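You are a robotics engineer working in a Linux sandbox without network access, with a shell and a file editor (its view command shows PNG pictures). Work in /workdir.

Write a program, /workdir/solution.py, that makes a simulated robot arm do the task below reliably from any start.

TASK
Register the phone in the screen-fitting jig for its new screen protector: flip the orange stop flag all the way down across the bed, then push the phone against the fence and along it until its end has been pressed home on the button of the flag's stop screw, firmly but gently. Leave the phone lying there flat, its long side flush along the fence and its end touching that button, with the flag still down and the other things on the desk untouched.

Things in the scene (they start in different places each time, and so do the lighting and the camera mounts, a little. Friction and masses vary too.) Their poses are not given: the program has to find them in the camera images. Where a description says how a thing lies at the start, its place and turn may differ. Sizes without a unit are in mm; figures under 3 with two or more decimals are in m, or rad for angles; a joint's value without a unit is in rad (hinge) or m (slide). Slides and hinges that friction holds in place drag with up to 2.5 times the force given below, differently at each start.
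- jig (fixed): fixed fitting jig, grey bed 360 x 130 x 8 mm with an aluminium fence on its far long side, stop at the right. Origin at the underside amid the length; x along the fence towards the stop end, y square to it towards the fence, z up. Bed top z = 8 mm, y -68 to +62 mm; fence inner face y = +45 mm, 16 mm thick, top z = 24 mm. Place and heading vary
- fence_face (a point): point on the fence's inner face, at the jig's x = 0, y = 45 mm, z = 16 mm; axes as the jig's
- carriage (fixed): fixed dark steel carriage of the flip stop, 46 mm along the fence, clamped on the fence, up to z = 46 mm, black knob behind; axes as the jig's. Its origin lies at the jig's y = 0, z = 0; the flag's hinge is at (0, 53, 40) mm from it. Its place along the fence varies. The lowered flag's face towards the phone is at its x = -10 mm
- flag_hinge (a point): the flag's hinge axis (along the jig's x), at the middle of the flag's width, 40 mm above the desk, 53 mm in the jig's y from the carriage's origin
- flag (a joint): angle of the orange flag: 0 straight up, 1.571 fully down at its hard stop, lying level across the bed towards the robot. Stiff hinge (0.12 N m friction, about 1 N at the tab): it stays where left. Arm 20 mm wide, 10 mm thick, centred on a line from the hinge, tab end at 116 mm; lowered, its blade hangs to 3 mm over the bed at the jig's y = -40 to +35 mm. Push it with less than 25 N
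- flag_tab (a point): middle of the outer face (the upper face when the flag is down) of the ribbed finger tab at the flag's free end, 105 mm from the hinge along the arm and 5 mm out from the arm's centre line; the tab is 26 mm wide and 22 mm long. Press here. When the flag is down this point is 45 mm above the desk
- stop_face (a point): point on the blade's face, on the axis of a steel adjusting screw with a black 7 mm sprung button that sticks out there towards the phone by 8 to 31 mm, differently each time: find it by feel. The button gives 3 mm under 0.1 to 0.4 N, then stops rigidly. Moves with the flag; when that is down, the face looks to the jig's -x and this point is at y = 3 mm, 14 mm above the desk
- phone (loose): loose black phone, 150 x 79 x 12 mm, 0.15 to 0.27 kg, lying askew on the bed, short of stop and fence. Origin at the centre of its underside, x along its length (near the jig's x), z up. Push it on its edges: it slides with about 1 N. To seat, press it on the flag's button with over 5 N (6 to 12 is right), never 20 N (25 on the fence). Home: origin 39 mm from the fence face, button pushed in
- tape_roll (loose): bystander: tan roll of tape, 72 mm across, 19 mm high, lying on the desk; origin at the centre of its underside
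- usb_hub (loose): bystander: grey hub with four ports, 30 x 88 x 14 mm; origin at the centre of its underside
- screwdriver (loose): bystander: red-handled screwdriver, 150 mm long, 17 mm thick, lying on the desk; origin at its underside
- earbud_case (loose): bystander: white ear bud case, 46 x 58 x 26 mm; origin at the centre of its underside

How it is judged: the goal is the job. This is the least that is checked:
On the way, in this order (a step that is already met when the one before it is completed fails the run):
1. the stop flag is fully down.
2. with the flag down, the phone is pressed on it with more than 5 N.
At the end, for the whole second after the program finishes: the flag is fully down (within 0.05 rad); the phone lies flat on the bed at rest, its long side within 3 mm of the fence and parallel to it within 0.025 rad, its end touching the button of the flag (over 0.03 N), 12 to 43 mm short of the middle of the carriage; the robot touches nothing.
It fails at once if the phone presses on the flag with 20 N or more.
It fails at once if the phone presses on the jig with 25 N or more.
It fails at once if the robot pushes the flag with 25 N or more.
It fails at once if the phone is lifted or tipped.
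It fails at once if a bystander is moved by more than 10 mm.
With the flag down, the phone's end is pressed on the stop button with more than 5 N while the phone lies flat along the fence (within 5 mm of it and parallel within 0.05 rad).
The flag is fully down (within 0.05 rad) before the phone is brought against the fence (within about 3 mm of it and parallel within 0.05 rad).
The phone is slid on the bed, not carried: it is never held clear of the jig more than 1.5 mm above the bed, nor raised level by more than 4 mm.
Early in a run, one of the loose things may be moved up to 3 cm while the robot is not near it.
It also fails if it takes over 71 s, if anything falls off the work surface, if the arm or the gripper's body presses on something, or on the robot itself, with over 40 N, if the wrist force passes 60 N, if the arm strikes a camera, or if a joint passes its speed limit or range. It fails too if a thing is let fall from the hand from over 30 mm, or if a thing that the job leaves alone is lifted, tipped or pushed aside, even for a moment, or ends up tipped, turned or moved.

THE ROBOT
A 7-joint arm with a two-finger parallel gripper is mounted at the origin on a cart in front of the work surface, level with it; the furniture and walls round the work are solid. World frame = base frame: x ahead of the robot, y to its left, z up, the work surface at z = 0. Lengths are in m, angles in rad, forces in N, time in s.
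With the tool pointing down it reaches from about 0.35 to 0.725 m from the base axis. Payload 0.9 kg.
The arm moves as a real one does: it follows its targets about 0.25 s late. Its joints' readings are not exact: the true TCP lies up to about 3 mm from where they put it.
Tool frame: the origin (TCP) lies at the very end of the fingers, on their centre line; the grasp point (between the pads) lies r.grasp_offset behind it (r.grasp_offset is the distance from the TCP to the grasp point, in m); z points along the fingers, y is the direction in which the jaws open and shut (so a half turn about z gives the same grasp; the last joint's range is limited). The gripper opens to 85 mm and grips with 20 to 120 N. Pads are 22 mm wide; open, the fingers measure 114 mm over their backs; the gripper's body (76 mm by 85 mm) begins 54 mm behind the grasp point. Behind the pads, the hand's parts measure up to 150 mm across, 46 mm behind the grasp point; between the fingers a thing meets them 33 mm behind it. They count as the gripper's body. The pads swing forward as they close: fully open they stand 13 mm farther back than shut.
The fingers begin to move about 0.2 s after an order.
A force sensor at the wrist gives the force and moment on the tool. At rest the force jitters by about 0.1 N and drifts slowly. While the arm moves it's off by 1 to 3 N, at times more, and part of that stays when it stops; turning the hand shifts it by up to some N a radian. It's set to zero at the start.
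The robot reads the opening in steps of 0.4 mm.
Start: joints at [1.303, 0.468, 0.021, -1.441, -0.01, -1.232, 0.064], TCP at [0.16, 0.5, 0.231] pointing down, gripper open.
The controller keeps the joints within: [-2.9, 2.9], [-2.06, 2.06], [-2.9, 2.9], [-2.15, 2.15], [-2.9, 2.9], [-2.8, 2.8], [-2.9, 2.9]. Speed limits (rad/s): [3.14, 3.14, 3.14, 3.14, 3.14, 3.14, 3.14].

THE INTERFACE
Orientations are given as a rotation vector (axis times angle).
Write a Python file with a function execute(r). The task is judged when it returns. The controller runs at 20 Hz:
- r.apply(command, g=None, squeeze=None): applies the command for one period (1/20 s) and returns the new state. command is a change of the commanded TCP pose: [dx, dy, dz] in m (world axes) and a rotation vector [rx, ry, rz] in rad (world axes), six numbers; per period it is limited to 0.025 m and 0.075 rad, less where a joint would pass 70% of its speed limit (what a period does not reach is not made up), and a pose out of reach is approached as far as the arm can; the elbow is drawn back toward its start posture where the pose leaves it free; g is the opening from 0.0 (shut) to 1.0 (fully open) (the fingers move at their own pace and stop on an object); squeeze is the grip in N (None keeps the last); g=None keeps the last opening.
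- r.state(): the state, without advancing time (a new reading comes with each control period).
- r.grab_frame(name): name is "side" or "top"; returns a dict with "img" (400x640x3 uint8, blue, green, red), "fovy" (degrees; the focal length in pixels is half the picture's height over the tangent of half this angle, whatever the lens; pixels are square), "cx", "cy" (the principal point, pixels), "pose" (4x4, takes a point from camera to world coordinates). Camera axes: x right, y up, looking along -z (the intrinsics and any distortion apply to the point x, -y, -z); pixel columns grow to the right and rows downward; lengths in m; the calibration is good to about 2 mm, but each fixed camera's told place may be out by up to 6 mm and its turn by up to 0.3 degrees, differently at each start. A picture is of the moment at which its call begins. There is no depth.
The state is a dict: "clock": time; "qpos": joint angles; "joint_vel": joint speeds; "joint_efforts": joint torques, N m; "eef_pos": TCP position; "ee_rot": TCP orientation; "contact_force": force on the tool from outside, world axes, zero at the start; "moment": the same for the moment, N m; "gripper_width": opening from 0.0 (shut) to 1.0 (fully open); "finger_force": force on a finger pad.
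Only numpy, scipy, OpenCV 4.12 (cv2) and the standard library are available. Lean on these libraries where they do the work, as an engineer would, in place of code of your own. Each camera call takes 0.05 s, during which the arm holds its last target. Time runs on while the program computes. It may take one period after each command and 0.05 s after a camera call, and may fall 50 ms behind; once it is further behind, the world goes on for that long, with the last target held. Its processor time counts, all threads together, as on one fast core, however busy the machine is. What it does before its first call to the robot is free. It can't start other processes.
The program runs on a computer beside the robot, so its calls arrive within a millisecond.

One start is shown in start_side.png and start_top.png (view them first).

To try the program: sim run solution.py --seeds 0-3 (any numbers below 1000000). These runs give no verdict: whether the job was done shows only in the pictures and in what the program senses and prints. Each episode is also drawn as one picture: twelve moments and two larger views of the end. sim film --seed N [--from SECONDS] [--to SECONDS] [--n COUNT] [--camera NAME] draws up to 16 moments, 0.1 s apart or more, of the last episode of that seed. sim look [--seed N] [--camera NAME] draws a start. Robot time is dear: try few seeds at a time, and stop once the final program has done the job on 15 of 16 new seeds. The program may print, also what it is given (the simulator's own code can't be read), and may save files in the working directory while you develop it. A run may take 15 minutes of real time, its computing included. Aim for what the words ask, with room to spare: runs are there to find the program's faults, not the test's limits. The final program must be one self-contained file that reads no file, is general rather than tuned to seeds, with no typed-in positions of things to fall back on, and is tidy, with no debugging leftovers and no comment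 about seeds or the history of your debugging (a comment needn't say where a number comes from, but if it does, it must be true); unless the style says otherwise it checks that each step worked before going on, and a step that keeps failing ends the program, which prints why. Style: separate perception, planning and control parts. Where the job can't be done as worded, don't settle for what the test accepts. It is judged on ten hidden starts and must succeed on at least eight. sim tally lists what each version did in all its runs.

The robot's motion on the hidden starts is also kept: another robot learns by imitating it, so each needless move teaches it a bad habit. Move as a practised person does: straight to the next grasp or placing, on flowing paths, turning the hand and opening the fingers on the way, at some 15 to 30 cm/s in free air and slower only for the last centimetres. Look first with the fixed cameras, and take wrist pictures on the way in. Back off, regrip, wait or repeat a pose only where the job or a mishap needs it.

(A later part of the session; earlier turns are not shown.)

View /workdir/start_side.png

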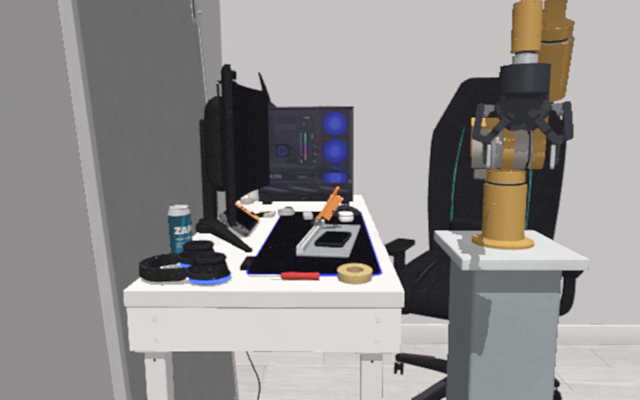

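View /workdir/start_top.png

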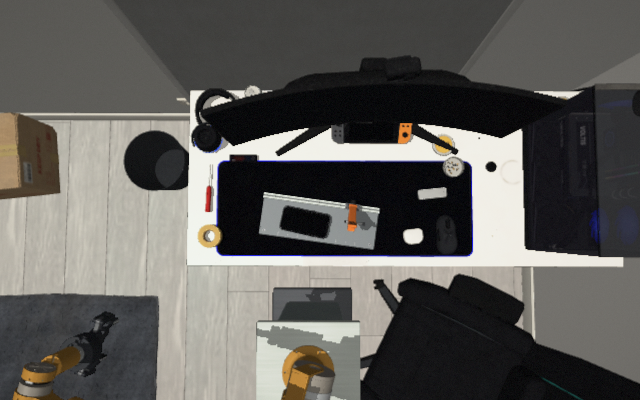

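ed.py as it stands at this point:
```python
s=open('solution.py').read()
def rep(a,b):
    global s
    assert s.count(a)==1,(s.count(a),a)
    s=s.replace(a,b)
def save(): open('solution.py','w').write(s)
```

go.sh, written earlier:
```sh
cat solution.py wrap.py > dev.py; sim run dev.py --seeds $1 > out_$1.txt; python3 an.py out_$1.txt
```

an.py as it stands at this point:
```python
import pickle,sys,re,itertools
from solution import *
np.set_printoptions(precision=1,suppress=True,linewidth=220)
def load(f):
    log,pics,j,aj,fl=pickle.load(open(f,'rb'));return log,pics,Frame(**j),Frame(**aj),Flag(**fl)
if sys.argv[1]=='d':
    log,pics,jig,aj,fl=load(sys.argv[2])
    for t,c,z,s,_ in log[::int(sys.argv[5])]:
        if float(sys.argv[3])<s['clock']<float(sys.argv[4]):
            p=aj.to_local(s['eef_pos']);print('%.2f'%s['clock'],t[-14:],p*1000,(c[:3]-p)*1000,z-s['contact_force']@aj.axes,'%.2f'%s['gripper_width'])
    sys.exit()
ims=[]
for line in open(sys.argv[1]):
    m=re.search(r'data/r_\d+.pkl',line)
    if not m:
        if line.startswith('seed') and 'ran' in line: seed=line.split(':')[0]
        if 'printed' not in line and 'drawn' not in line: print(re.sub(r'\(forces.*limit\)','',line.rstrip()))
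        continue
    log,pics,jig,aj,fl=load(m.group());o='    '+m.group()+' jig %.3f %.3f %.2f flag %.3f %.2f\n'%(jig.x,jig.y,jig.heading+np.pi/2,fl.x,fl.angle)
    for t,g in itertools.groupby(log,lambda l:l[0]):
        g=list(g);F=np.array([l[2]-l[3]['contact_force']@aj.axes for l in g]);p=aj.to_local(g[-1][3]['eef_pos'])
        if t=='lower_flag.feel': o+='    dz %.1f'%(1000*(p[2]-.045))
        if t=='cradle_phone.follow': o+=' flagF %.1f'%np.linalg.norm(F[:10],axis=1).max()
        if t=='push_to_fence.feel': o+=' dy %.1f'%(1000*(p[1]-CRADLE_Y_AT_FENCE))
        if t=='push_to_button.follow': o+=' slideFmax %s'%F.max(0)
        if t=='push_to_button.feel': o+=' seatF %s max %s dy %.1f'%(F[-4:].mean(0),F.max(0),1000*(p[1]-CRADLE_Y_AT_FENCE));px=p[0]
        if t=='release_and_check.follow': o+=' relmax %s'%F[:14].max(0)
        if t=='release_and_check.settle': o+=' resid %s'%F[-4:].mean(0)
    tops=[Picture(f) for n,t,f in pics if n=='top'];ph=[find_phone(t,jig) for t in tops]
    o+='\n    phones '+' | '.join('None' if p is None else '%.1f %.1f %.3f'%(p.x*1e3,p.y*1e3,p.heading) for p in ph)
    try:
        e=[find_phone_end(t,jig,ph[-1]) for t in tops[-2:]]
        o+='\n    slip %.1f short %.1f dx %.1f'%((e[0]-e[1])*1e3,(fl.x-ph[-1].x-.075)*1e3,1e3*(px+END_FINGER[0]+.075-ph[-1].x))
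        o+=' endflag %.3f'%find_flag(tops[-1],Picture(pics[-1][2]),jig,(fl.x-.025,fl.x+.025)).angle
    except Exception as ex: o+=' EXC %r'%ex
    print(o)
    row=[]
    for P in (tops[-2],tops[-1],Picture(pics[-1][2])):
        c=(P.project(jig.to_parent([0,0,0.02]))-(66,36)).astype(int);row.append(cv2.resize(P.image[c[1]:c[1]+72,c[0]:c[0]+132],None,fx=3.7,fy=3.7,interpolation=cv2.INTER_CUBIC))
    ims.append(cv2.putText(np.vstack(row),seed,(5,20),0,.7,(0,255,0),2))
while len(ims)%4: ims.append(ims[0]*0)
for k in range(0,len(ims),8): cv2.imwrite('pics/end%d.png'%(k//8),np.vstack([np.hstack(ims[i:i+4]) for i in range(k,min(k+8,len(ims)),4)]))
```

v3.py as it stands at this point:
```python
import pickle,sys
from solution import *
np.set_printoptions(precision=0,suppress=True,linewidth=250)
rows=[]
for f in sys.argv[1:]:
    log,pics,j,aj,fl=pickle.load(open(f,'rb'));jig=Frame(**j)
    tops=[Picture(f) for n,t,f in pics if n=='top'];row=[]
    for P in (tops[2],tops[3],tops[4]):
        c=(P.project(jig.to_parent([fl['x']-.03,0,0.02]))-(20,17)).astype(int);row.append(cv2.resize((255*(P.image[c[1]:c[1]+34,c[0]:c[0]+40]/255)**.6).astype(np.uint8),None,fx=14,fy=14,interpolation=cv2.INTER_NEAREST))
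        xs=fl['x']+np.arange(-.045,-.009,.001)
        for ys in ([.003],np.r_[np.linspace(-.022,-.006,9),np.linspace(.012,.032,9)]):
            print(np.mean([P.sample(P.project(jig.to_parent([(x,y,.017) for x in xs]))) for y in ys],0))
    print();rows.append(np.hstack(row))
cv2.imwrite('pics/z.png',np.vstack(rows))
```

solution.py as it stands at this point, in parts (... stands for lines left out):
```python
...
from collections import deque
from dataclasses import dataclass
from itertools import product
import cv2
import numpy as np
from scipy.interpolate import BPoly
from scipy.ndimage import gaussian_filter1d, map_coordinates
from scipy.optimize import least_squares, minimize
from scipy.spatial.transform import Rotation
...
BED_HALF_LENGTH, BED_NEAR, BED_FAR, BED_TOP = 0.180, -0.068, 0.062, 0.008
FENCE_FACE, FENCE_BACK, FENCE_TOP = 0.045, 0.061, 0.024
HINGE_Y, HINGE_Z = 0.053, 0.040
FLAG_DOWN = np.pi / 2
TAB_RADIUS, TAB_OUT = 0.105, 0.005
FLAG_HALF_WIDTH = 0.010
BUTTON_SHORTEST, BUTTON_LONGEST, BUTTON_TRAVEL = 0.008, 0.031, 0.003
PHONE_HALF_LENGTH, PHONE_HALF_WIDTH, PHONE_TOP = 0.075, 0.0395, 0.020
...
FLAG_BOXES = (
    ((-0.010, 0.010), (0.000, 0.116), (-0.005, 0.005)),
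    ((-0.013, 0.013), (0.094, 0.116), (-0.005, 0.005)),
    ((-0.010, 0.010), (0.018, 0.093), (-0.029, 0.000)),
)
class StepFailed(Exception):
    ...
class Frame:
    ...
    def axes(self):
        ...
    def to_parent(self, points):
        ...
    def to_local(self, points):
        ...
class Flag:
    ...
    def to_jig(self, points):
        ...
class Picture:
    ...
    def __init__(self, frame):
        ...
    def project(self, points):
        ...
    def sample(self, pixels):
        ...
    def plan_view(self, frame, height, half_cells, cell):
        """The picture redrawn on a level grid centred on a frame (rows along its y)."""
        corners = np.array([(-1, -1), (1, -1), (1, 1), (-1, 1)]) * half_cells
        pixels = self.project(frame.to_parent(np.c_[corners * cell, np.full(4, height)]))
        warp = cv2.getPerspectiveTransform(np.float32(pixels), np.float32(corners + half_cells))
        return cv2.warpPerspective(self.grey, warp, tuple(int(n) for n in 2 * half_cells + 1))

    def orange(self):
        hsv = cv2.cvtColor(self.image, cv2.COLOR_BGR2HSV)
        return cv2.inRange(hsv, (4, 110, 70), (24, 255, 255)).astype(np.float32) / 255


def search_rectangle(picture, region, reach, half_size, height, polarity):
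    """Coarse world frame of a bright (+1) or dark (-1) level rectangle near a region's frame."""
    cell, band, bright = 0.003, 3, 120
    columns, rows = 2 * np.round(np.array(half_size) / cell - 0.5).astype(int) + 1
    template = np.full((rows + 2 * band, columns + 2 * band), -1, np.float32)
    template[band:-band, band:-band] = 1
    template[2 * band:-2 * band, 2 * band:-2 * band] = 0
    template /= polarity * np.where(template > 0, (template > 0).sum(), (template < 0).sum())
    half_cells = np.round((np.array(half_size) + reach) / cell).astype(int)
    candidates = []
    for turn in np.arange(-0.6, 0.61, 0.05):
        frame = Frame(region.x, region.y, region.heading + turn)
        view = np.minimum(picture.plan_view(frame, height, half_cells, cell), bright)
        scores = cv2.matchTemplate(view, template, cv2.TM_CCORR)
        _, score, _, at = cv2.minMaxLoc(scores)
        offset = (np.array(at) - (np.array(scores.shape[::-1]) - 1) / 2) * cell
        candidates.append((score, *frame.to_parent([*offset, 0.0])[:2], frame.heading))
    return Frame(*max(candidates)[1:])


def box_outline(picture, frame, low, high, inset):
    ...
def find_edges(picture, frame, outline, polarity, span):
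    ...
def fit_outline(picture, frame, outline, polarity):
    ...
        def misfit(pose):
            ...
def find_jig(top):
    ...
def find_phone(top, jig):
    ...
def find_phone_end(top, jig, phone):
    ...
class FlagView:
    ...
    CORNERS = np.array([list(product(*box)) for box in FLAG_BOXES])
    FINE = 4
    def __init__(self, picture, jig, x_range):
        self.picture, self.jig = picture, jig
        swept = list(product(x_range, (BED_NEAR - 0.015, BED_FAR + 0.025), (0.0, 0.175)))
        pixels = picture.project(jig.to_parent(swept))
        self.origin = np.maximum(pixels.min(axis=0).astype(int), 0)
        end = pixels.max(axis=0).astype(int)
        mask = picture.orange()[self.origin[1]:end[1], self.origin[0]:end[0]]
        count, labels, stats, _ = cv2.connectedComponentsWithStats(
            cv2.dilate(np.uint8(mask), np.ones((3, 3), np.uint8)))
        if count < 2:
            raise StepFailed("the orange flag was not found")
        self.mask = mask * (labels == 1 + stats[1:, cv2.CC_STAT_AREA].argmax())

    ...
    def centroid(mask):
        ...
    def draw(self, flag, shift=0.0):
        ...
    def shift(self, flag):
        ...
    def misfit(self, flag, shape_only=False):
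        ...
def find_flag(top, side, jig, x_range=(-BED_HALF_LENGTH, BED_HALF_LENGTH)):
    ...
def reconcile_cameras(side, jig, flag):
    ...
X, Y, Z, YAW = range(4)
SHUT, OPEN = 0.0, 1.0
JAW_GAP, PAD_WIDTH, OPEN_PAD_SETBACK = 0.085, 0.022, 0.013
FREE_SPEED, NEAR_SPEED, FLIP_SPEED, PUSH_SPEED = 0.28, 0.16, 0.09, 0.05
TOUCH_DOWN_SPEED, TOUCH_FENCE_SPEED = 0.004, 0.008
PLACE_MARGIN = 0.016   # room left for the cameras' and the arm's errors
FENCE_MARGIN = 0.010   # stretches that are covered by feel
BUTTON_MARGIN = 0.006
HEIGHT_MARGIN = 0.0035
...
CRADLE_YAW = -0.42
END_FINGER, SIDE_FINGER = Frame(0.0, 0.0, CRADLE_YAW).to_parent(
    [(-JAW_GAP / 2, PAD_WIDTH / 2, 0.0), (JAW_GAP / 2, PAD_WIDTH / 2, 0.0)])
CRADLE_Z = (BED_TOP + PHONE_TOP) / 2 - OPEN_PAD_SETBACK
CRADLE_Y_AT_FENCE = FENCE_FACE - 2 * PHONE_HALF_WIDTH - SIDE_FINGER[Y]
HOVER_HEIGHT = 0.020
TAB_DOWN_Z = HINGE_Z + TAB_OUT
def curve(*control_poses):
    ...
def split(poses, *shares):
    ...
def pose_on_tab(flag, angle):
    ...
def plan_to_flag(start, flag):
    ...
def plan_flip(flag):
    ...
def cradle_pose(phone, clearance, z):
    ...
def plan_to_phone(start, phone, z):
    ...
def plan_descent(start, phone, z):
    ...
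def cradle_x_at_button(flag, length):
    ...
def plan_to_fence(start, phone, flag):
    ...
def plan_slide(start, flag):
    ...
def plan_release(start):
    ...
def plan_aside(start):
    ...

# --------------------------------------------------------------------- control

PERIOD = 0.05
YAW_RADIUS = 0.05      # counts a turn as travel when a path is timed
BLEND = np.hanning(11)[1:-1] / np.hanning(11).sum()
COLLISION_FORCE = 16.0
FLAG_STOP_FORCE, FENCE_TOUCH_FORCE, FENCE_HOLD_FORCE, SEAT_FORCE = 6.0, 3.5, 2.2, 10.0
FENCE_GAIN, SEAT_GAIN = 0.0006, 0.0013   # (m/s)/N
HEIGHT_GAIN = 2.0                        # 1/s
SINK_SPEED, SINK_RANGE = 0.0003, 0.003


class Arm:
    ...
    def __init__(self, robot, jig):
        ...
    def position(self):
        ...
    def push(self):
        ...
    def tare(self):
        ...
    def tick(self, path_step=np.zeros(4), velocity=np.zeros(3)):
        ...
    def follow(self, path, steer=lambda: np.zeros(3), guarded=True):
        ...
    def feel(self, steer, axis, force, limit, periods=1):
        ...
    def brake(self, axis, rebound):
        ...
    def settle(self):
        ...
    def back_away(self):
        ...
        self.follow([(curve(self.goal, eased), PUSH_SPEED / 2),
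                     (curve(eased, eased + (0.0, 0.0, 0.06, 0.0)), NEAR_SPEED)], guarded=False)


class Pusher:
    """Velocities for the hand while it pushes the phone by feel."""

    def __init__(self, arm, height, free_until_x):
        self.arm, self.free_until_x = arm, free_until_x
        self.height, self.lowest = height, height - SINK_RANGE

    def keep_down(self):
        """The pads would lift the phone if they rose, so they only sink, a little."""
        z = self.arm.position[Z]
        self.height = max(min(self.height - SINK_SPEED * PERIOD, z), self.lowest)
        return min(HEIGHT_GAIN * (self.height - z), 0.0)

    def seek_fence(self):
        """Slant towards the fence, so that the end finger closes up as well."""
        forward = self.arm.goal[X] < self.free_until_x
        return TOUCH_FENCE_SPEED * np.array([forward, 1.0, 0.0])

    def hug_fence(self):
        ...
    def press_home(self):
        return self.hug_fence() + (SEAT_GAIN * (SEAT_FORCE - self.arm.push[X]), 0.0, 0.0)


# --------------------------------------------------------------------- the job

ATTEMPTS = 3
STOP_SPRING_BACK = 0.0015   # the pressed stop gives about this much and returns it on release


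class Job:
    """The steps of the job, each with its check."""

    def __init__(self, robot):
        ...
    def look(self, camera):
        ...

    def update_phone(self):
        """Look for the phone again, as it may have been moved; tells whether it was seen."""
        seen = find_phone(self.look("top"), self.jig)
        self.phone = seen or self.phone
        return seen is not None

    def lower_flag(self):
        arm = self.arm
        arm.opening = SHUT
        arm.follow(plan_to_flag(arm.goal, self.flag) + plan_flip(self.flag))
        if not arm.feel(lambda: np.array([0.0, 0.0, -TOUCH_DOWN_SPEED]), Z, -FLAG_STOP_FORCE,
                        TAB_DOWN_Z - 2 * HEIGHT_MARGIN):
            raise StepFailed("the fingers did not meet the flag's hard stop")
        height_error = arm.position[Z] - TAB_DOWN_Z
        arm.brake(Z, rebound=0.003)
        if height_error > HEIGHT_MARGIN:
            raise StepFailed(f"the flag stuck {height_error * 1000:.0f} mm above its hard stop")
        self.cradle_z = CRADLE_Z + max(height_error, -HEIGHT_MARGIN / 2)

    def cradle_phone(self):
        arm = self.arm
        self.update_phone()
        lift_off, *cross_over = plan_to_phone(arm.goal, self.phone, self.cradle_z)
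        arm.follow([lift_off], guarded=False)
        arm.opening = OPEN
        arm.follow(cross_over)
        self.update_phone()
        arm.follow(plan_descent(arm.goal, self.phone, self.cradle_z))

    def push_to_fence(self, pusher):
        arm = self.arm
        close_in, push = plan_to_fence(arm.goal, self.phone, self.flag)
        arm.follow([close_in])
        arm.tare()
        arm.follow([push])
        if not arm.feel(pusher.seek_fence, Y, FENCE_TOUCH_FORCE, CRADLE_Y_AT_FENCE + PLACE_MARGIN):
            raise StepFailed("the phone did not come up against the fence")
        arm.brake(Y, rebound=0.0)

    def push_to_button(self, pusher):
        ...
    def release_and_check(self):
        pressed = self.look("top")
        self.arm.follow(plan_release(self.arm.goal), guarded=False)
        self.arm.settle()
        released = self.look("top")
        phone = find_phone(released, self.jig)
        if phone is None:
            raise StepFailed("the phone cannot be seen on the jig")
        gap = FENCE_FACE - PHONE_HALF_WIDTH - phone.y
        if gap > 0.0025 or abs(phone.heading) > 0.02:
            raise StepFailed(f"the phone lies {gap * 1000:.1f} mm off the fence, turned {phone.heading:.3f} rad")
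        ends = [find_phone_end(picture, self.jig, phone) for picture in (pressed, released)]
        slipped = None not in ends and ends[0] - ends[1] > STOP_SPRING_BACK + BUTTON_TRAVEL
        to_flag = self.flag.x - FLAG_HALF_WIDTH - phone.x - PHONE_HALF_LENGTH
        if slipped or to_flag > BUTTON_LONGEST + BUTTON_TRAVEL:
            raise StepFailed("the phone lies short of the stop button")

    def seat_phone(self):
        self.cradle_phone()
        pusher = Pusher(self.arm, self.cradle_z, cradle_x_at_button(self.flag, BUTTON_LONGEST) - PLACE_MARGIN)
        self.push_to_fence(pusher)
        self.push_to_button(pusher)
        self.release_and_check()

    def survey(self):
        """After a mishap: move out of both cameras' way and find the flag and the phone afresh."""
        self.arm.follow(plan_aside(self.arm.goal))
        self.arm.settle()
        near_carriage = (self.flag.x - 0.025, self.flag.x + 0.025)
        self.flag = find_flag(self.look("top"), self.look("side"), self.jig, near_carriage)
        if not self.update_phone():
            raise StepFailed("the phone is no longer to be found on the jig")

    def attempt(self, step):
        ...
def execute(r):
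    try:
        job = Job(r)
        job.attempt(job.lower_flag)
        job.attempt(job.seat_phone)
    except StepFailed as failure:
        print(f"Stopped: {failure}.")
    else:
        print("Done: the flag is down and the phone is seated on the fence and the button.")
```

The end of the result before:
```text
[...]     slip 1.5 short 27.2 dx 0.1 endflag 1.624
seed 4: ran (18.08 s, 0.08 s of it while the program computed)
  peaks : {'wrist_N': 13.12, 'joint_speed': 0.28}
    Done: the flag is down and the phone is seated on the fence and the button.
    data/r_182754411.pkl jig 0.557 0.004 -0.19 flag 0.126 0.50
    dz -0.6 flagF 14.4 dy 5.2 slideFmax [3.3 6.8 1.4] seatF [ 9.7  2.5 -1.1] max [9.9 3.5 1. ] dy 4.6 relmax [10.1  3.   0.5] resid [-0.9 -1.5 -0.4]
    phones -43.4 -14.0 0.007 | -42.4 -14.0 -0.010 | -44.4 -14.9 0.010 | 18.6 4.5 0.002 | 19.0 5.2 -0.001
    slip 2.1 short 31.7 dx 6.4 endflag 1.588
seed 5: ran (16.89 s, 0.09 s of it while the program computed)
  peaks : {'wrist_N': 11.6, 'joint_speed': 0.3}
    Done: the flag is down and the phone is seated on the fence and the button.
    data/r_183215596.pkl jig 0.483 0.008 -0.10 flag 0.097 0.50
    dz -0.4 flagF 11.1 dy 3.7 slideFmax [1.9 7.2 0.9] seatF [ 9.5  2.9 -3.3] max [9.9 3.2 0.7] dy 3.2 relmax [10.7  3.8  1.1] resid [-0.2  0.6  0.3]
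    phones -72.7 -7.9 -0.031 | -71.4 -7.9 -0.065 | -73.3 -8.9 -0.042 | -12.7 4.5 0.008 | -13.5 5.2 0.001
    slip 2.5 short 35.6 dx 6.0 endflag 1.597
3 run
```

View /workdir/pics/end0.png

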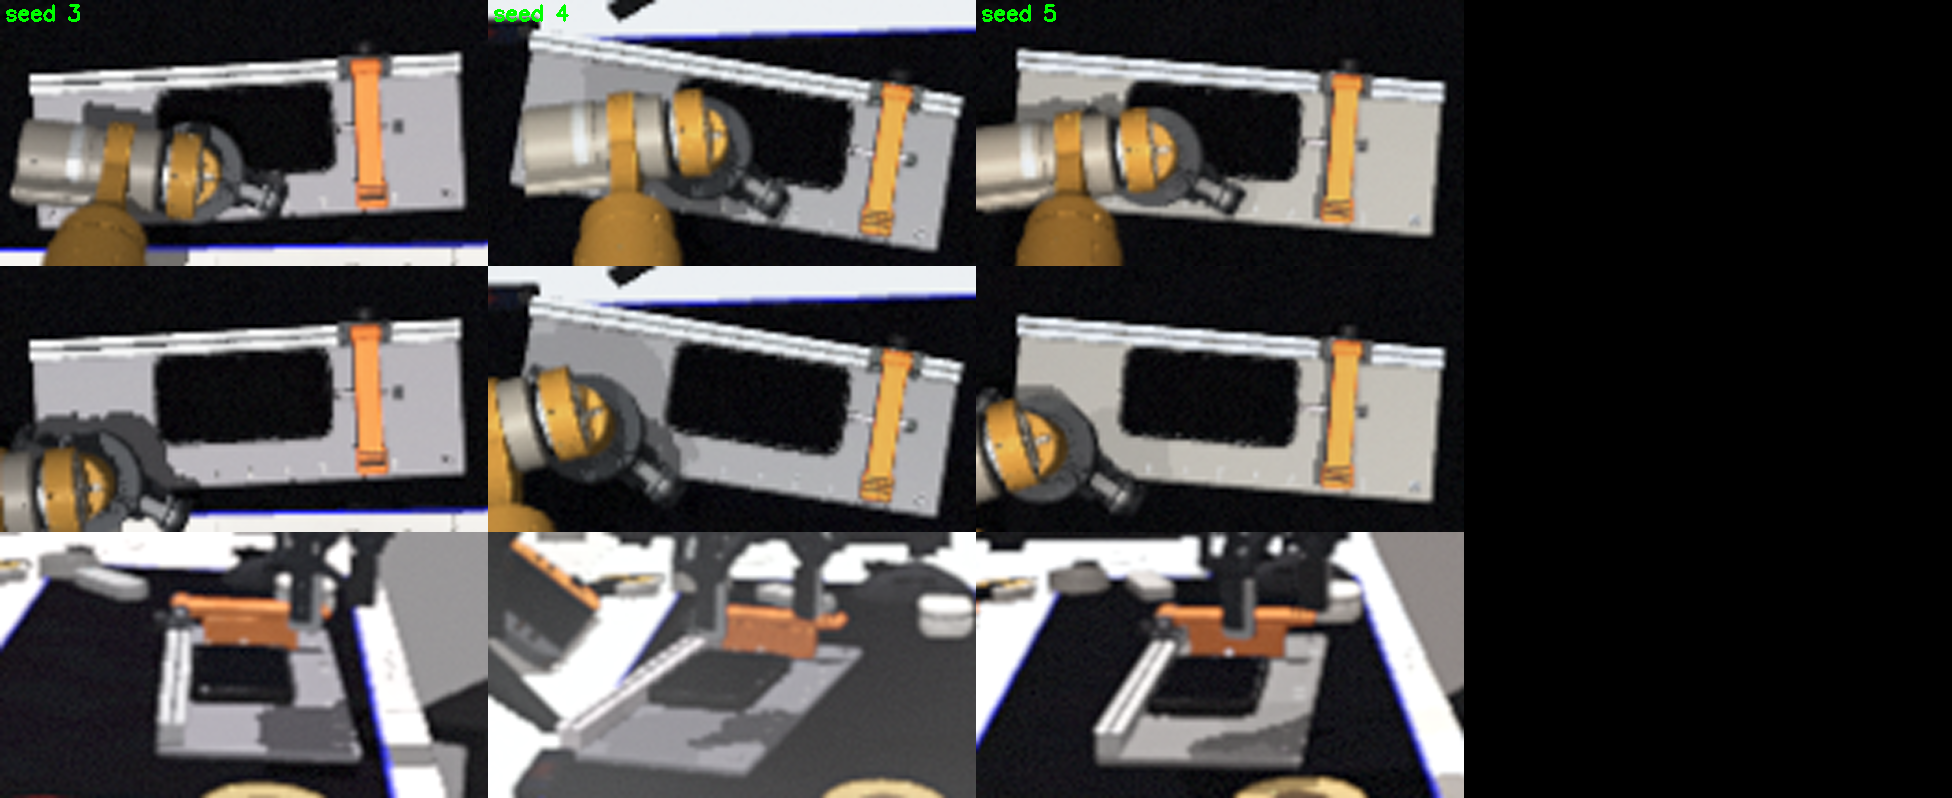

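```bash
cd /workdir; python3 an.py d data/r_184790699.pkl 5.2 16.2 3; echo;  python3 an.py d data/r_182754411.pkl 10 17.2 4
```

```text
5.34 ower_flag.feel [ 98.8 -46.3  47.5] [ 0.4 -0.2 -1.8] [-1.4 -0.5 -0.4] 0.00
5.49 ower_flag.feel [ 98.6 -46.4  46.7] [ 0.6 -0.1 -1.6] [-1.7 -0.6 -0.2] 0.00
5.64 ower_flag.feel [ 98.5 -46.5  46. ] [ 0.6 -0.  -1.5] [-1.6 -0.4 -0.5] 0.00
5.79 ower_flag.feel [ 98.6 -46.5  45.4] [ 0.6 -0.  -1.5] [-1.  -0.1 -0.5] 0.00
5.94 ower_flag.feel [ 98.6 -46.6  44.8] [ 0.6  0.  -1.5] [-0.5 -0.  -1.6] -0.00
6.09 wer_flag.brake [ 98.6 -46.5  44.6] [0.5 0.  3.1] [ 0.5  1.5 -7.9] -0.00
6.29 e_phone.follow [ 98.7 -46.6  44.6] [-0.9 -0.1  4.9] [ 1.7 -1.3 -4.9] -0.00
6.44 e_phone.follow [ 97.9 -47.7  46.4] [-10.1   0.   10.5] [-1.5 -0.   0.9] 0.00
6.59 e_phone.follow [ 91.  -46.8  53.1] [-24.5  -3.1  11.9] [-1.1 -0.5 -0.9] 0.00
6.74 e_phone.follow [ 76.2 -48.   60.8] [-41.9  -5.1   9.6] [-0.8 -1.   0.1] 0.16
6.89 e_phone.follow [ 50.3 -50.   67. ] [-55.2  -7.1   6.6] [-2.1 -0.5  2.1] 0.42
7.04 e_phone.follow [ 16.2 -52.8  71.3] [-60.8  -8.3   1.6] [-3.1 -0.7  0.6] 0.68
7.19 e_phone.follow [-21.7 -56.6  72.5] [-57.6  -7.9  -6.9] [-2.   0.2  0.8] 0.93
7.34 e_phone.follow [-57.8 -59.7  70.2] [-40.8  -6.8 -20.4] [-2.   0.3 -0.8] 1.00
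7.54 e_phone.follow [-88.7 -63.7  56.8] [-15.6  -3.6 -27. ] [-1.1 -0.8  0.3] 1.00
7.69 e_phone.follow [-97.4 -65.   41.9] [ -8.4  -3.  -27. ] [-1.8  0.7  0.6] 1.00
7.84 o_fence.follow [-103.5  -66.9   25.4] [ -2.1  -0.7 -20.1] [-2.7  1.   0.1] 1.00
7.99 o_fence.follow [-105.8  -67.4   13.2] [  3.1   3.1 -12.2] [-1.1  1.   0.2] 1.00
8.14 o_fence.follow [-103.8  -66.4    5.8] [ 5.5  7.7 -5.2] [-1.3  0.4  0. ] 1.00
8.29 o_fence.follow [-100.1  -63.3    2.5] [ 5.6 11.  -1.9] [-0.8  0.8 -0.4] 1.00
8.44 o_fence.follow [-97.1 -55.3   1.7] [ 5.3  9.9 -1.1] [-0.  -0.9 -0.1] 1.00
8.59 _to_fence.feel [-94.  -48.9   1.4] [ 4.6 10.6 -0.8] [ 0.  -0.9  0.1] 1.00
8.74 _to_fence.feel [-91.4 -42.5   1.2] [ 3.5  7.9 -0.6] [ 0.5 -0.1  0.3] 1.00
8.89 _to_fence.feel [-89.4 -37.4   1.2] [ 2.7  4.3 -0.6] [ 0.1 -0.5  0.2] 1.00
9.04 _to_fence.feel [-88.  -34.6   1.2] [ 2.5  2.7 -0.6] [ 0.9 -0.4  0. ] 1.00
9.19 _to_fence.feel [-86.7 -32.8   1.2] [ 2.4  2.1 -0.6] [ 0.1 -0.2 -0.1] 1.00
9.34 _to_fence.feel [-85.4 -31.4   1.2] [ 2.3  1.9 -0.6] [0.2 0.3 0.1] 1.00
9.49 _to_fence.feel [-84.2 -30.1   1.2] [ 2.3  1.8 -0.6] [ 0.1 -0.1  0. ] 1.00
9.64 _to_fence.feel [-82.9 -28.9   1.2] [ 2.3  1.8 -0.6] [0.7 0.  0.1] 1.00
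9.79 _to_fence.feel [-81.7 -27.7   1.2] [ 2.2  1.8 -0.6] [ 0.6 -0.   0. ] 1.00
9.94 _to_fence.feel [-80.5 -26.5   1.2] [ 2.2  1.8 -0.6] [ 0.1 -0.2 -0.3] 1.00
10.09 _to_fence.feel [-79.3 -25.3   1.2] [ 2.2  1.8 -0.6] [ 0.5 -0.3  0.2] 1.00
10.24 _to_fence.feel [-78.2 -24.2   1.2] [ 2.3  1.9 -0.6] [-0.  -0.3 -0. ] 1.00
10.39 _to_fence.feel [-76.9 -23.    1.2] [ 2.2  1.9 -0.6] [0.7 0.2 0.2] 1.00
10.54 _to_fence.feel [-75.8 -22.2   1.1] [ 2.3  2.3 -0.5] [ 1.1  1.4 -0.9] 1.00
10.69 _to_fence.feel [-74.7 -21.9   1. ] [ 1.6  3.2 -0.4] [ 1.5  3.8 -1.8] 1.00
10.84 _button.follow [-74.1 -21.8   0.8] [ 1.2 -0.3 -0.2] [ 2.3  5.4 -3.5] 1.00
10.99 to_button.feel [-73.9 -21.9   0.5] [ 4.4 -0.5 -0. ] [ 2.4  5.  -4.3] 1.00
11.14 to_button.feel [-71.7 -22.1  -0. ] [ 8.4 -0.5  0.6] [ 2.   3.5 -2.7] 1.00
11.29 to_button.feel [-66.8 -22.2  -0.1] [ 6.7 -0.5  0.6] [ 1.3  3.3 -0.6] 1.00
11.44 to_button.feel [-62.5 -22.3   0.4] [ 4.3 -0.5  0. ] [0.8 2.2 1.5] 1.00
11.59 to_button.feel [-59.9 -22.3   0.8] [ 3.6 -0.4 -0.6] [0.6 1.9 1.5] 1.00
11.74 to_button.feel [-57.9 -22.4   0.8] [ 3.4 -0.3 -1. ] [1.  1.5 1.6] 1.00
11.89 to_button.feel [-56.  -22.4   0.6] [ 3.3 -0.3 -1.1] [0.7 1.1 1.4] 1.00
12.04 to_button.feel [-54.2 -22.4   0.3] [ 3.2 -0.2 -1.1] [0.7 1.6 1.1] 1.00
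12.19 to_button.feel [-52.4 -22.4   0. ] [ 3.2 -0.1 -1.1] [ 0.9  1.8 -0.9] 1.00
12.34 to_button.feel [-50.6 -22.4  -0.2] [ 3.2 -0.1 -1. ] [ 1.   2.4 -2.2] 1.00
12.49 to_button.feel [-48.9 -22.4  -0.4] [ 3.1 -0.1 -1. ] [ 1.7  2.2 -2.9] 1.00
12.64 to_button.feel [-47.3 -22.4  -0.5] [ 3.  -0.1 -0.9] [ 1.9  2.5 -4. ] 1.00
12.79 to_button.feel [-45.8 -22.4  -0.7] [ 3.  -0.2 -0.8] [ 3.4  3.1 -4.9] 1.00
12.94 to_button.feel [-45.1 -22.5  -0.7] [ 3.5 -0.3 -0.7] [ 5.8  3.1 -5.8] 1.00
13.09 to_button.feel [-44.5 -22.5  -0.8] [ 3.6 -0.4 -0.7] [ 7.3  3.6 -6. ] 1.00
13.24 to_button.feel [-44.1 -22.5  -0.8] [ 3.7 -0.5 -0.7] [ 8.3  3.7 -6. ] 1.00
13.39 to_button.feel [-43.8 -22.5  -0.8] [ 3.7 -0.6 -0.7] [ 9.1  3.4 -5.9] 1.00
13.54 to_button.feel [-43.6 -22.5  -0.8] [ 3.6 -0.7 -0.7] [ 9.7  3.5 -6. ] 1.00
13.74 d_check.follow [-43.5 -22.5  -0.8] [ 3.4 -0.7 -0.7] [10.   3.1 -6.5] 1.00
13.89 d_check.follow [-43.5 -22.5  -0.8] [ 2.7 -1.2 -0.7] [ 9.3  2.9 -5.6] 1.00
14.04 d_check.follow [-43.4 -22.5  -0.9] [ 1.1 -2.1 -0.7] [10.3  3.  -5.9] 1.00
14.19 d_check.follow [-44.1 -22.9  -0.9] [-1.  -2.6 -0.6] [ 5.9  2.3 -3.4] 1.00
14.34 d_check.follow [-45.6 -23.7  -0.6] [-5.2 -2.1 -0.9] [4.  1.5 0. ] 1.00
14.49 d_check.follow [-48.2 -23.8  -0. ] [-10.5  -2.2  -1.2] [ 0.3 -0.9  0.5] 1.00
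14.64 d_check.follow [-54.4 -24.2   0.5] [-17.   -3.6   3.5] [-0.9 -0.2  0.5] 1.00
14.79 d_check.follow [-64.9 -27.6   1.6] [-21.6  -5.1  16.2] [-0.4 -0.3  0.7] 1.00
14.94 d_check.follow [-78.9 -30.8  11.4] [-20.4  -8.5  24.7] [-0.2  0.3  0.3] 1.00
15.09 d_check.settle [-92.8 -34.8  27. ] [-17.2 -11.2  27.6] [-0.8 -0.2  0.1] 1.00
15.24 d_check.settle [-104.6  -40.3   44.2] [-11.6  -9.8  22.1] [-0.4  0.9  0. ] 1.00
15.39 d_check.settle [-112.5  -45.4   58.3] [-4.8 -5.4 10.1] [ 1.  -1.5  0.3] 1.00
15.54 d_check.settle [-115.9  -48.7   65.2] [-1.4 -2.2  3.3] [-0.2 -1.2  0.3] 1.00

10.13 _to_fence.feel [-75.9 -27.1   1. ] [ 2.4  2.  -0.6] [ 0.4  0.3 -0.5] 1.00
10.33 _to_fence.feel [-74.2 -25.4   1. ] [ 2.3  1.9 -0.6] [ 0.1  0.7 -0.3] 1.00
10.53 _to_fence.feel [-72.6 -23.8   1. ] [ 2.3  1.8 -0.6] [ 0.1  0.5 -0.4] 1.00
10.73 _to_fence.feel [-71.  -22.1   1. ] [ 2.3  1.8 -0.6] [-0.1  0.  -0.1] 1.00
10.93 _to_fence.feel [-69.7 -21.6   0.8] [ 2.6  2.9 -0.3] [ 2.   3.3 -1.7] 1.00
11.13 _button.follow [-68.8 -21.4   0.6] [ 2.4 -0.4 -0.2] [ 3.   6.6 -4.6] 1.00
11.33 _button.follow [-68.  -21.7  -0. ] [ 6.5 -0.5  0.4] [ 2.6  4.7 -4.1] 1.00
11.53 _button.follow [-62.6 -21.9  -0.6] [10.7 -0.5  1. ] [ 2.4  2.7 -1.4] 1.00
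11.73 to_button.feel [-53.  -22.    0.2] [12.1 -0.3  0. ] [1.3 1.  0.9] 1.00
11.93 to_button.feel [-43.2 -22.    0.6] [ 9.7 -0.2 -0.9] [ 0.2  1.3 -0.3] 1.00
12.13 to_button.feel [-35.9 -22.    0.3] [ 5.2 -0.  -1.2] [0.5 0.9 0.6] 1.00
12.33 to_button.feel [-32.1 -22.1  -0.2] [ 3.8  0.1 -1.2] [ 0.9  1.2 -0.3] 1.00
12.53 to_button.feel [-29.6 -22.   -0.5] [ 3.6  0.1 -1.2] [ 1.1  1.8 -1.7] 1.00
12.73 to_button.feel [-27.2 -21.9  -0.7] [ 3.4  0.1 -1.1] [ 2.2  2.9 -3.6] 1.00
12.93 to_button.feel [-24.8 -21.9  -1.1] [ 3.1  0.  -0.9] [ 2.   3.3 -3.8] 1.00
13.13 to_button.feel [-22.7 -21.9  -1.3] [ 2.9 -0.1 -0.7] [ 2.2  3.2 -3.6] 1.00
13.33 to_button.feel [-20.9 -22.   -1.5] [ 3.  -0.2 -0.5] [ 3.5  3.5 -2.7] 1.00
13.53 to_button.feel [-18.8 -22.1  -1.7] [ 2.6 -0.1 -0.3] [2.8 2.1 0. ] 1.00
13.73 to_button.feel [-17.2 -22.1  -1.6] [ 2.8 -0.1 -0.4] [3.9 1.9 0.5] 1.00
13.93 to_button.feel [-16.4 -22.1  -1.5] [ 3.4 -0.1 -0.6] [6.1 2.  0.5] 1.00
14.13 to_button.feel [-15.9 -22.1  -1.6] [ 3.8 -0.  -0.6] [7.4 2.  0. ] 1.00
14.33 to_button.feel [-15.5 -22.1  -1.7] [ 4.  -0.  -0.7] [8.3 2.3 0.3] 1.00
14.53 to_button.feel [-15.3 -22.1  -1.7] [ 4.1 -0.1 -0.7] [ 9.2  2.3 -1. ] 1.00
14.73 to_button.feel [-15.3 -22.1  -1.7] [ 4.2 -0.1 -0.8] [ 9.9  2.7 -1.2] 1.00
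14.98 d_check.follow [-15.2 -22.1  -1.8] [ 3.7 -0.4 -0.8] [ 9.8  2.5 -1.4] 1.00
15.18 d_check.follow [-15.2 -22.1  -1.8] [ 1.8 -1.5 -0.7] [ 9.5  3.  -0.7] 1.00
15.38 d_check.follow [-16.  -22.8  -1.7] [-1.8 -1.8 -0.8] [7.1 1.8 0.5] 1.00
15.58 d_check.follow [-18.2 -23.8  -1.2] [-8.7 -1.  -1.2] [3.1 0.8 0.6] 1.00
15.78 d_check.follow [-24.2 -23.3   0.3] [-18.2  -3.5   2.7] [-0.8 -0.7 -0.5] 1.00
15.98 d_check.follow [-39.9 -27.5   2.8] [-22.2  -6.4  19.9] [-1.1 -0.5  0.9] 1.00
16.18 d_check.settle [-58.6 -33.3  19.8] [-19.3  -9.5  27.9] [0.1 0.7 0.2] 1.00
16.38 d_check.settle [-74.8 -40.7  43.6] [-12.5  -8.4  21.7] [0.2 0.2 0.2] 1.00
16.58 d_check.settle [-85.  -46.7  60.5] [-3.4 -3.1  7. ] [-1.9 -1.8  0.3] 1.00
```

```bash
cd /workdir; python3 - <<'E'
import ed
from ed import rep,save
i=ed.s.index("    def __init__(self, arm, height");j=ed.s.index("    def seek_fence")
ed.s=ed.s[:i]+'''    def __init__(self, arm, free_until_x):
        self.arm, self.free_until_x = arm, free_until_x
        self.lowest = arm.goal[Z] - SINK_RANGE
        self.ride_height = 0.0   # of the unloaded hand over its target

    def keep_down(self):
        """Bear down lightly, and follow the arm's sag: on springing back the pads would lift the phone."""
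        arm = self.arm
        sag = max(arm.goal[Z] + self.ride_height - arm.position[Z], 0.0)
        rate = -SAG_GAIN * sag - DOWN_GAIN * (arm.push[Z] + DOWN_FORCE)
        return max(rate, (self.lowest - arm.goal[Z]) / PERIOD)

'''+ed.s[j:]
rep('''        forward = self.arm.goal[X] < self.free_until_x
''','''        arm = self.arm
        if arm.push[Y] < FENCE_TOUCH_FORCE / 2:
            self.ride_height = arm.position[Z] - arm.goal[Z]
        forward = arm.goal[X] < self.free_until_x
''')
rep("Pusher(self.arm, self.cradle_z, ","Pusher(self.arm, ")
i=ed.s.index("FLAG_STOP_FORCE, FENCE_TOUCH");j=ed.s.index("\n\nclass Arm")
ed.s=ed.s[:i]+'''FLAG_STOP_FORCE, FENCE_TOUCH_FORCE = 6.0, 3.2                # forces that tell a contact
SEAT_FORCE, FENCE_HOLD_FORCE, DOWN_FORCE = 10.5, 2.2, 0.8    # forces that are held
SEAT_GAIN, FENCE_GAIN, DOWN_GAIN = 0.0013, 0.0006, 0.0004    # (m/s)/N
SAG_GAIN = 3.0         # 1/s
SINK_RANGE = 0.003
'''+ed.s[j:]
rep("arm.brake(Y, rebound=0.0)","arm.brake(Y, rebound=-0.0003)")
rep("STOP_SPRING_BACK = 0.0015 ","STOP_SPRING_BACK = 0.002 ")
rep("STOP_SPRING_BACK + BUTTON_TRAVEL","STOP_SPRING_BACK + 0.8 * BUTTON_TRAVEL")
rep("to_flag > BUTTON_LONGEST + BUTTON_TRAVEL","to_flag > BUTTON_LONGEST + 0.002")
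rep('''        near_carriage = (self.flag.x - 0.025, self.flag.x + 0.025)
        self.flag = find_flag(self.look("top"), self.look("side"), self.jig, near_carriage)
''','''        self.update_flag()
''')
rep('''    def lower_flag(self):''','''    def update_flag(self):
        near_carriage = (self.flag.x - 0.025, self.flag.x + 0.025)
        self.flag = find_flag(self.look("top"), self.look("side"), self.jig, near_carriage)

    def lower_flag(self):''')
rep('''    def survey(self):''','''    def check_flag_still_down(self):
        self.update_flag()
        if self.flag.angle < FLAG_DOWN - 0.1:
            raise StepFailed("the flag has come up again")

    def survey(self):''')
rep('''        job.attempt(job.seat_phone)
''','''        job.attempt(job.seat_phone)
        job.check_flag_still_down()
''')
save()
s=open('an.py').read()
s=s.replace("if n=='top'];ph","if n=='top'][:-1];ph")
s=s.replace("    tops=[","""    Zs=np.array([l[3]['eef_pos'][2] for l in log if l[0].startswith('push_to_button')])*1e3
    if len(Zs): o+=' zrise %.1f zmin %.1f'%((Zs-np.minimum.accumulate(Zs)).max(),Zs.min())
    tops=[""")
open('an.py','w').write(s)
E
sh go.sh 10-13
```

View /workdir/pics/end0.png

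```text
seed 10: ran (17.98 s, 0.08 s of it while the program computed)
  peaks : {'wrist_N': 11.39, 'joint_speed': 0.27}
    Done: the flag is down and the phone is seated on the fence and the button.
    data/r_184480393.pkl jig 0.563 -0.044 -0.15 flag 0.121 1.56
    dz -0.5 flagF 10.6 dy 3.0 slideFmax [2.3 6.8 1.3] seatF [10.   3.  -0.6] max [10.2  3.6  1.6] dy 2.4 relmax [10.4  3.   1.5] resid [-0.2 -0.7 -0. ] zrise 0.8 zmin -0.6
    phones -59.9 -8.6 -0.031 | -59.4 -8.7 -0.034 | -60.3 -9.2 -0.029 | 15.2 4.5 0.003 | 13.5 5.3 0.001
    slip 2.5 short 32.1 dx 9.9 endflag 1.564
seed 11: ran (17.73 s, 0.08 s of it while the program computed)
  peaks : {'wrist_N': 12.5, 'joint_speed': 0.3}
    Done: the flag is down and the phone is seated on the fence and the button.
    data/r_180292105.pkl jig 0.493 -0.085 -0.21 flag 0.104 1.63
    dz -0.5 flagF 8.9 dy 1.8 slideFmax [ 2.5  6.1 -3.5] seatF [10.   3.  -0.7] max [10.2  4.6  1.1] dy 1.3 relmax [10.4  3.1  0.7] resid [ 0.6 -0.4 -0.1] zrise 0.7 zmin -0.4
    phones -40.3 -14.0 -0.003 | -39.9 -14.1 0.007 | -42.5 -14.2 0.003 | 7.3 4.7 -0.000 | 7.6 4.7 0.000
    slip 2.7 short 20.9 dx 5.0 endflag 1.617
seed 12: ran (18.33 s, 0.08 s of it while the program computed)
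  peaks : {'wrist_N': 11.77, 'joint_speed': 0.3}
    Done: the flag is down and the phone is seated on the fence and the button.
    data/r_183195056.pkl jig 0.506 0.034 -0.14 flag 0.112 1.57
    dz -0.4 flagF 12.3 dy 2.3 slideFmax [ 3.1  6.8 -3.7] seatF [ 9.9  3.  -0.6] max [10.2  3.8  0.9] dy 1.9 relmax [10.4  3.2  1.1] resid [ 0.  -0.2 -1.2] zrise 0.8 zmin 0.1
    phones -43.2 -9.4 -0.005 | -42.3 -10.6 0.002 | -43.8 -10.8 0.018 | 17.6 4.5 0.006 | 17.1 5.3 0.006
    slip 2.2 short 20.0 dx 10.4 endflag 1.564
seed 13: ran (17.72 s, 0.07 s of it while the program computed)
  peaks : {'wrist_N': 13.06, 'joint_speed': 0.3}
    Done: the flag is down and the phone is seated on the fence and the button.
    data/r_182184425.pkl jig 0.520 -0.043 -0.11 flag 0.099 1.59
    dz -0.5 flagF 14.1 dy 2.5 slideFmax [ 0.5  6.3 -3.2] seatF [10.   3.2 -1.1] max [10.3  5.3  0.9] dy 2.0 relmax [10.8  2.9  0.7] resid [-0.7 -0.5 -0.4] zrise 0.8 zmin -0.5
    phones -42.9 -8.1 0.058 | -42.6 -8.3 0.053 | -42.6 -8.8 0.066 | 1.9 4.6 0.009 | -0.7 5.3 -0.001
    slip 2.5 short 25.1 dx 8.2 endflag 1.590
4 run
```

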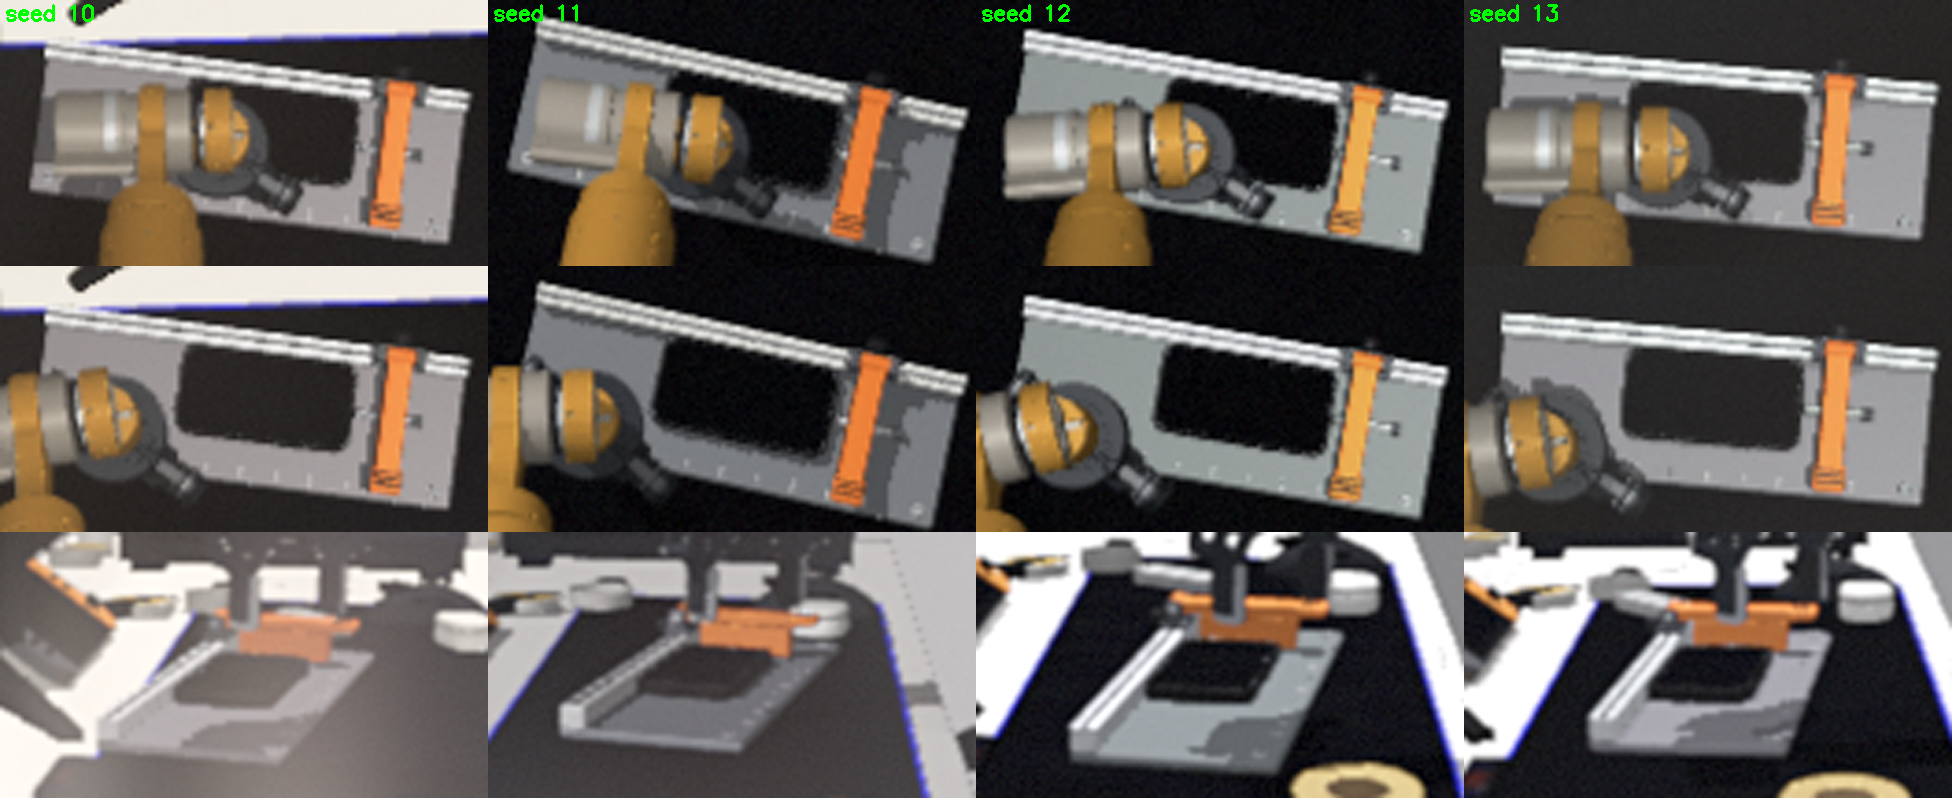

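```bash
cd /workdir; python3 - <<'E'
import ed
from ed import rep,save
i=ed.s.index("\n    def orange(self)");j=ed.s.index("def search_rectangle")
ed.s=ed.s[:i]+'''

def orange_mask(image):
    """Orange pixels, judged against the strongest orange present, since glare pales it."""
    hue = cv2.cvtColor(image, cv2.COLOR_BGR2HSV)[..., 0]
    chroma = (image[..., 2].astype(np.float32) - image[..., 0]) * ((hue >= 4) & (hue <= 24))
    return np.float32(chroma > max(30.0, 0.45 * cv2.blur(chroma, (3, 3)).max()))


'''+ed.s[j:]
rep("picture.orange()[self.origin[1]:end[1], self.origin[0]:end[0]]","orange_mask(picture.image[self.origin[1]:end[1], self.origin[0]:end[0]])")
rep("    cell, band, bright = 0.003, 3, 120\n","    cell, band = 0.003, 3\n")
rep("np.minimum(picture.plan_view(frame, height, half_cells, cell), bright)","np.log(picture.plan_view(frame, height, half_cells, cell) + 20)")
save()
E
cat > stress.py <<'E'
import pickle,glob
from solution import *
np.set_printoptions(precision=1,suppress=True,linewidth=200)
rng=np.random.default_rng(0);D=[]
def mod(f,fn): return Picture({**f,'img':np.clip(fn(f['img'].astype(float)),0,255).astype(np.uint8)})
yy,xx=np.mgrid[:400,:640]
def run(t,s):
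    j=find_jig(t);p=find_phone(t,j);f=find_flag(t,s,j);a=reconcile_cameras(s,j,f)
    return np.array([j.x,j.y,j.heading,p.x,p.y,p.heading,f.x,f.angle,a.x])*1e3,j,p
for f in glob.glob('data/r_*.pkl'):
    log,pics,*_=pickle.load(open(f,'rb'));T,S=pics[0][2],pics[1][2]
    b,j,p=run(Picture(T),Picture(S));E=[]
    g=np.exp(-((xx-rng.uniform(250,400))**2+(yy-rng.uniform(170,260))**2)/2/90**2)[...,None]*(.85,.9,1)
    for n,fn in dict(dim=lambda i:i*.45+rng.normal(0,3,i.shape),br=lambda i:i*1.4,gl=lambda i:i+(255-i)*.6*g,warm=lambda i:i*(.85,1,1.12)).items():
        try: E.append(np.abs(run(mod(T,fn),mod(S,fn))[0]-b))
        except Exception as e: print('  FAIL',n,repr(e))
    P=Picture(T);W=[]
    for a in np.arange(8)*np.pi/4:
        im=T['img'].copy();poly=lambda q,m:np.int32(16*P.project(j.to_parent(q.to_parent(np.array([(-1,-1,1),(1,-1,1),(1,1,1),(-1,1,1)])*(.075+m,.0395+m,.02)))))
        c=P.project(j.to_parent([-.168,-.02,.008])).astype(int);cv2.fillConvexPoly(im,poly(p,.004),im[c[1],c[0]].tolist(),shift=4)
        q=Frame(p.x+.03*np.cos(a),min(.003,p.y+.03*np.sin(a)),p.heading);cv2.fillConvexPoly(im,poly(q,-.0015),(10,10,10),cv2.LINE_AA,shift=4)
        r=find_phone(Picture({**T,'img':im}),j);W.append(99 if r is None else 1e3*np.hypot(r.x-q.x,r.y-q.y))
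    print(f[7:11],'ang %.2f'%(b[7]/1e3),np.max(E,0),'moved',np.array(W))
    tops=[x['img'] for n,t,x in pics if n=='top']
    D.append(np.hstack([cv2.addWeighted(cv2.absdiff(tops[0],tops[k]),2,tops[0],.25,0)[130:280,170:500] for k in(1,-1)]))
cv2.imwrite('pics/z.png',np.hstack([np.vstack(D[:5]),np.vstack(D[5:10])]))
E
python3 stress.py
```

View /workdir/pics/z.png

```text
1821 ang 0.34 [0.1 0.  0.2 0.1 0.1 2.  0.5 5.1 0.2] moved [0.4 0.5 0.5 0.7 0.2 0.8 0.5 0.5]
1831 ang 0.35 [ 0.1  0.   0.1  0.2  0.4 20.8  0.3  7.2  0.2] moved [0.2 0.7 0.7 0.8 0.4 0.8 0.9 0.8]
1847 ang 0.51 [0.  0.  0.3 0.1 0.3 5.2 0.6 8.8 0.4] moved [ 0.2  0.3  0.4  0.4  0.2 10.   1.9 11.5]
1827 ang 0.50 [ 0.1  0.   0.7  0.1  0.2  8.2  1.5 15.9  0.8] moved [0.3 0.8 1.  1.  0.5 0.8 0.7 0.7]
1845 ang 0.71 [ 0.1  0.1  0.2  0.1  0.2 10.1  0.5  6.6  0.1] moved [0.2 0.3 0.4 0.3 0.2 0.7 0.7 0.7]
1830 ang 0.45 [0.  0.  0.2 0.1 0.2 7.  0.1 9.6 0.2] moved [0.2 0.4 1.  0.5 0.4 0.9 0.8 0.9]
1832 ang 0.51 [0.1 0.1 0.3 0.1 0.  4.8 0.2 7.5 0.3] moved [0.2 0.3 0.3 0.4 0.  0.8 0.9 0.7]
  FAIL gl AttributeError("'NoneType' object has no attribute 'x'")
1838 ang 0.50 [ 0.   0.   0.3  0.   0.2  3.9  0.6 15.2  0.6] moved [0.4 0.6 0.5 0.6 0.4 0.8 0.9 0.8]
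1802 ang 0.61 [0.1 0.  0.2 0.4 0.1 4.9 0.8 9.2 0.4] moved [0.3 0.9 0.9 0.9 0.3 0.7 0.8 0.7]
  FAIL gl StepFailed('the jig was not found in the top picture')
1844 ang 0.58 [ 0.1  0.   0.1  0.   0.2  2.6  0.2 15.5  0.5] moved [0.5 0.9 0.8 0.8 0.5 0.9 0.7 1. ]
```

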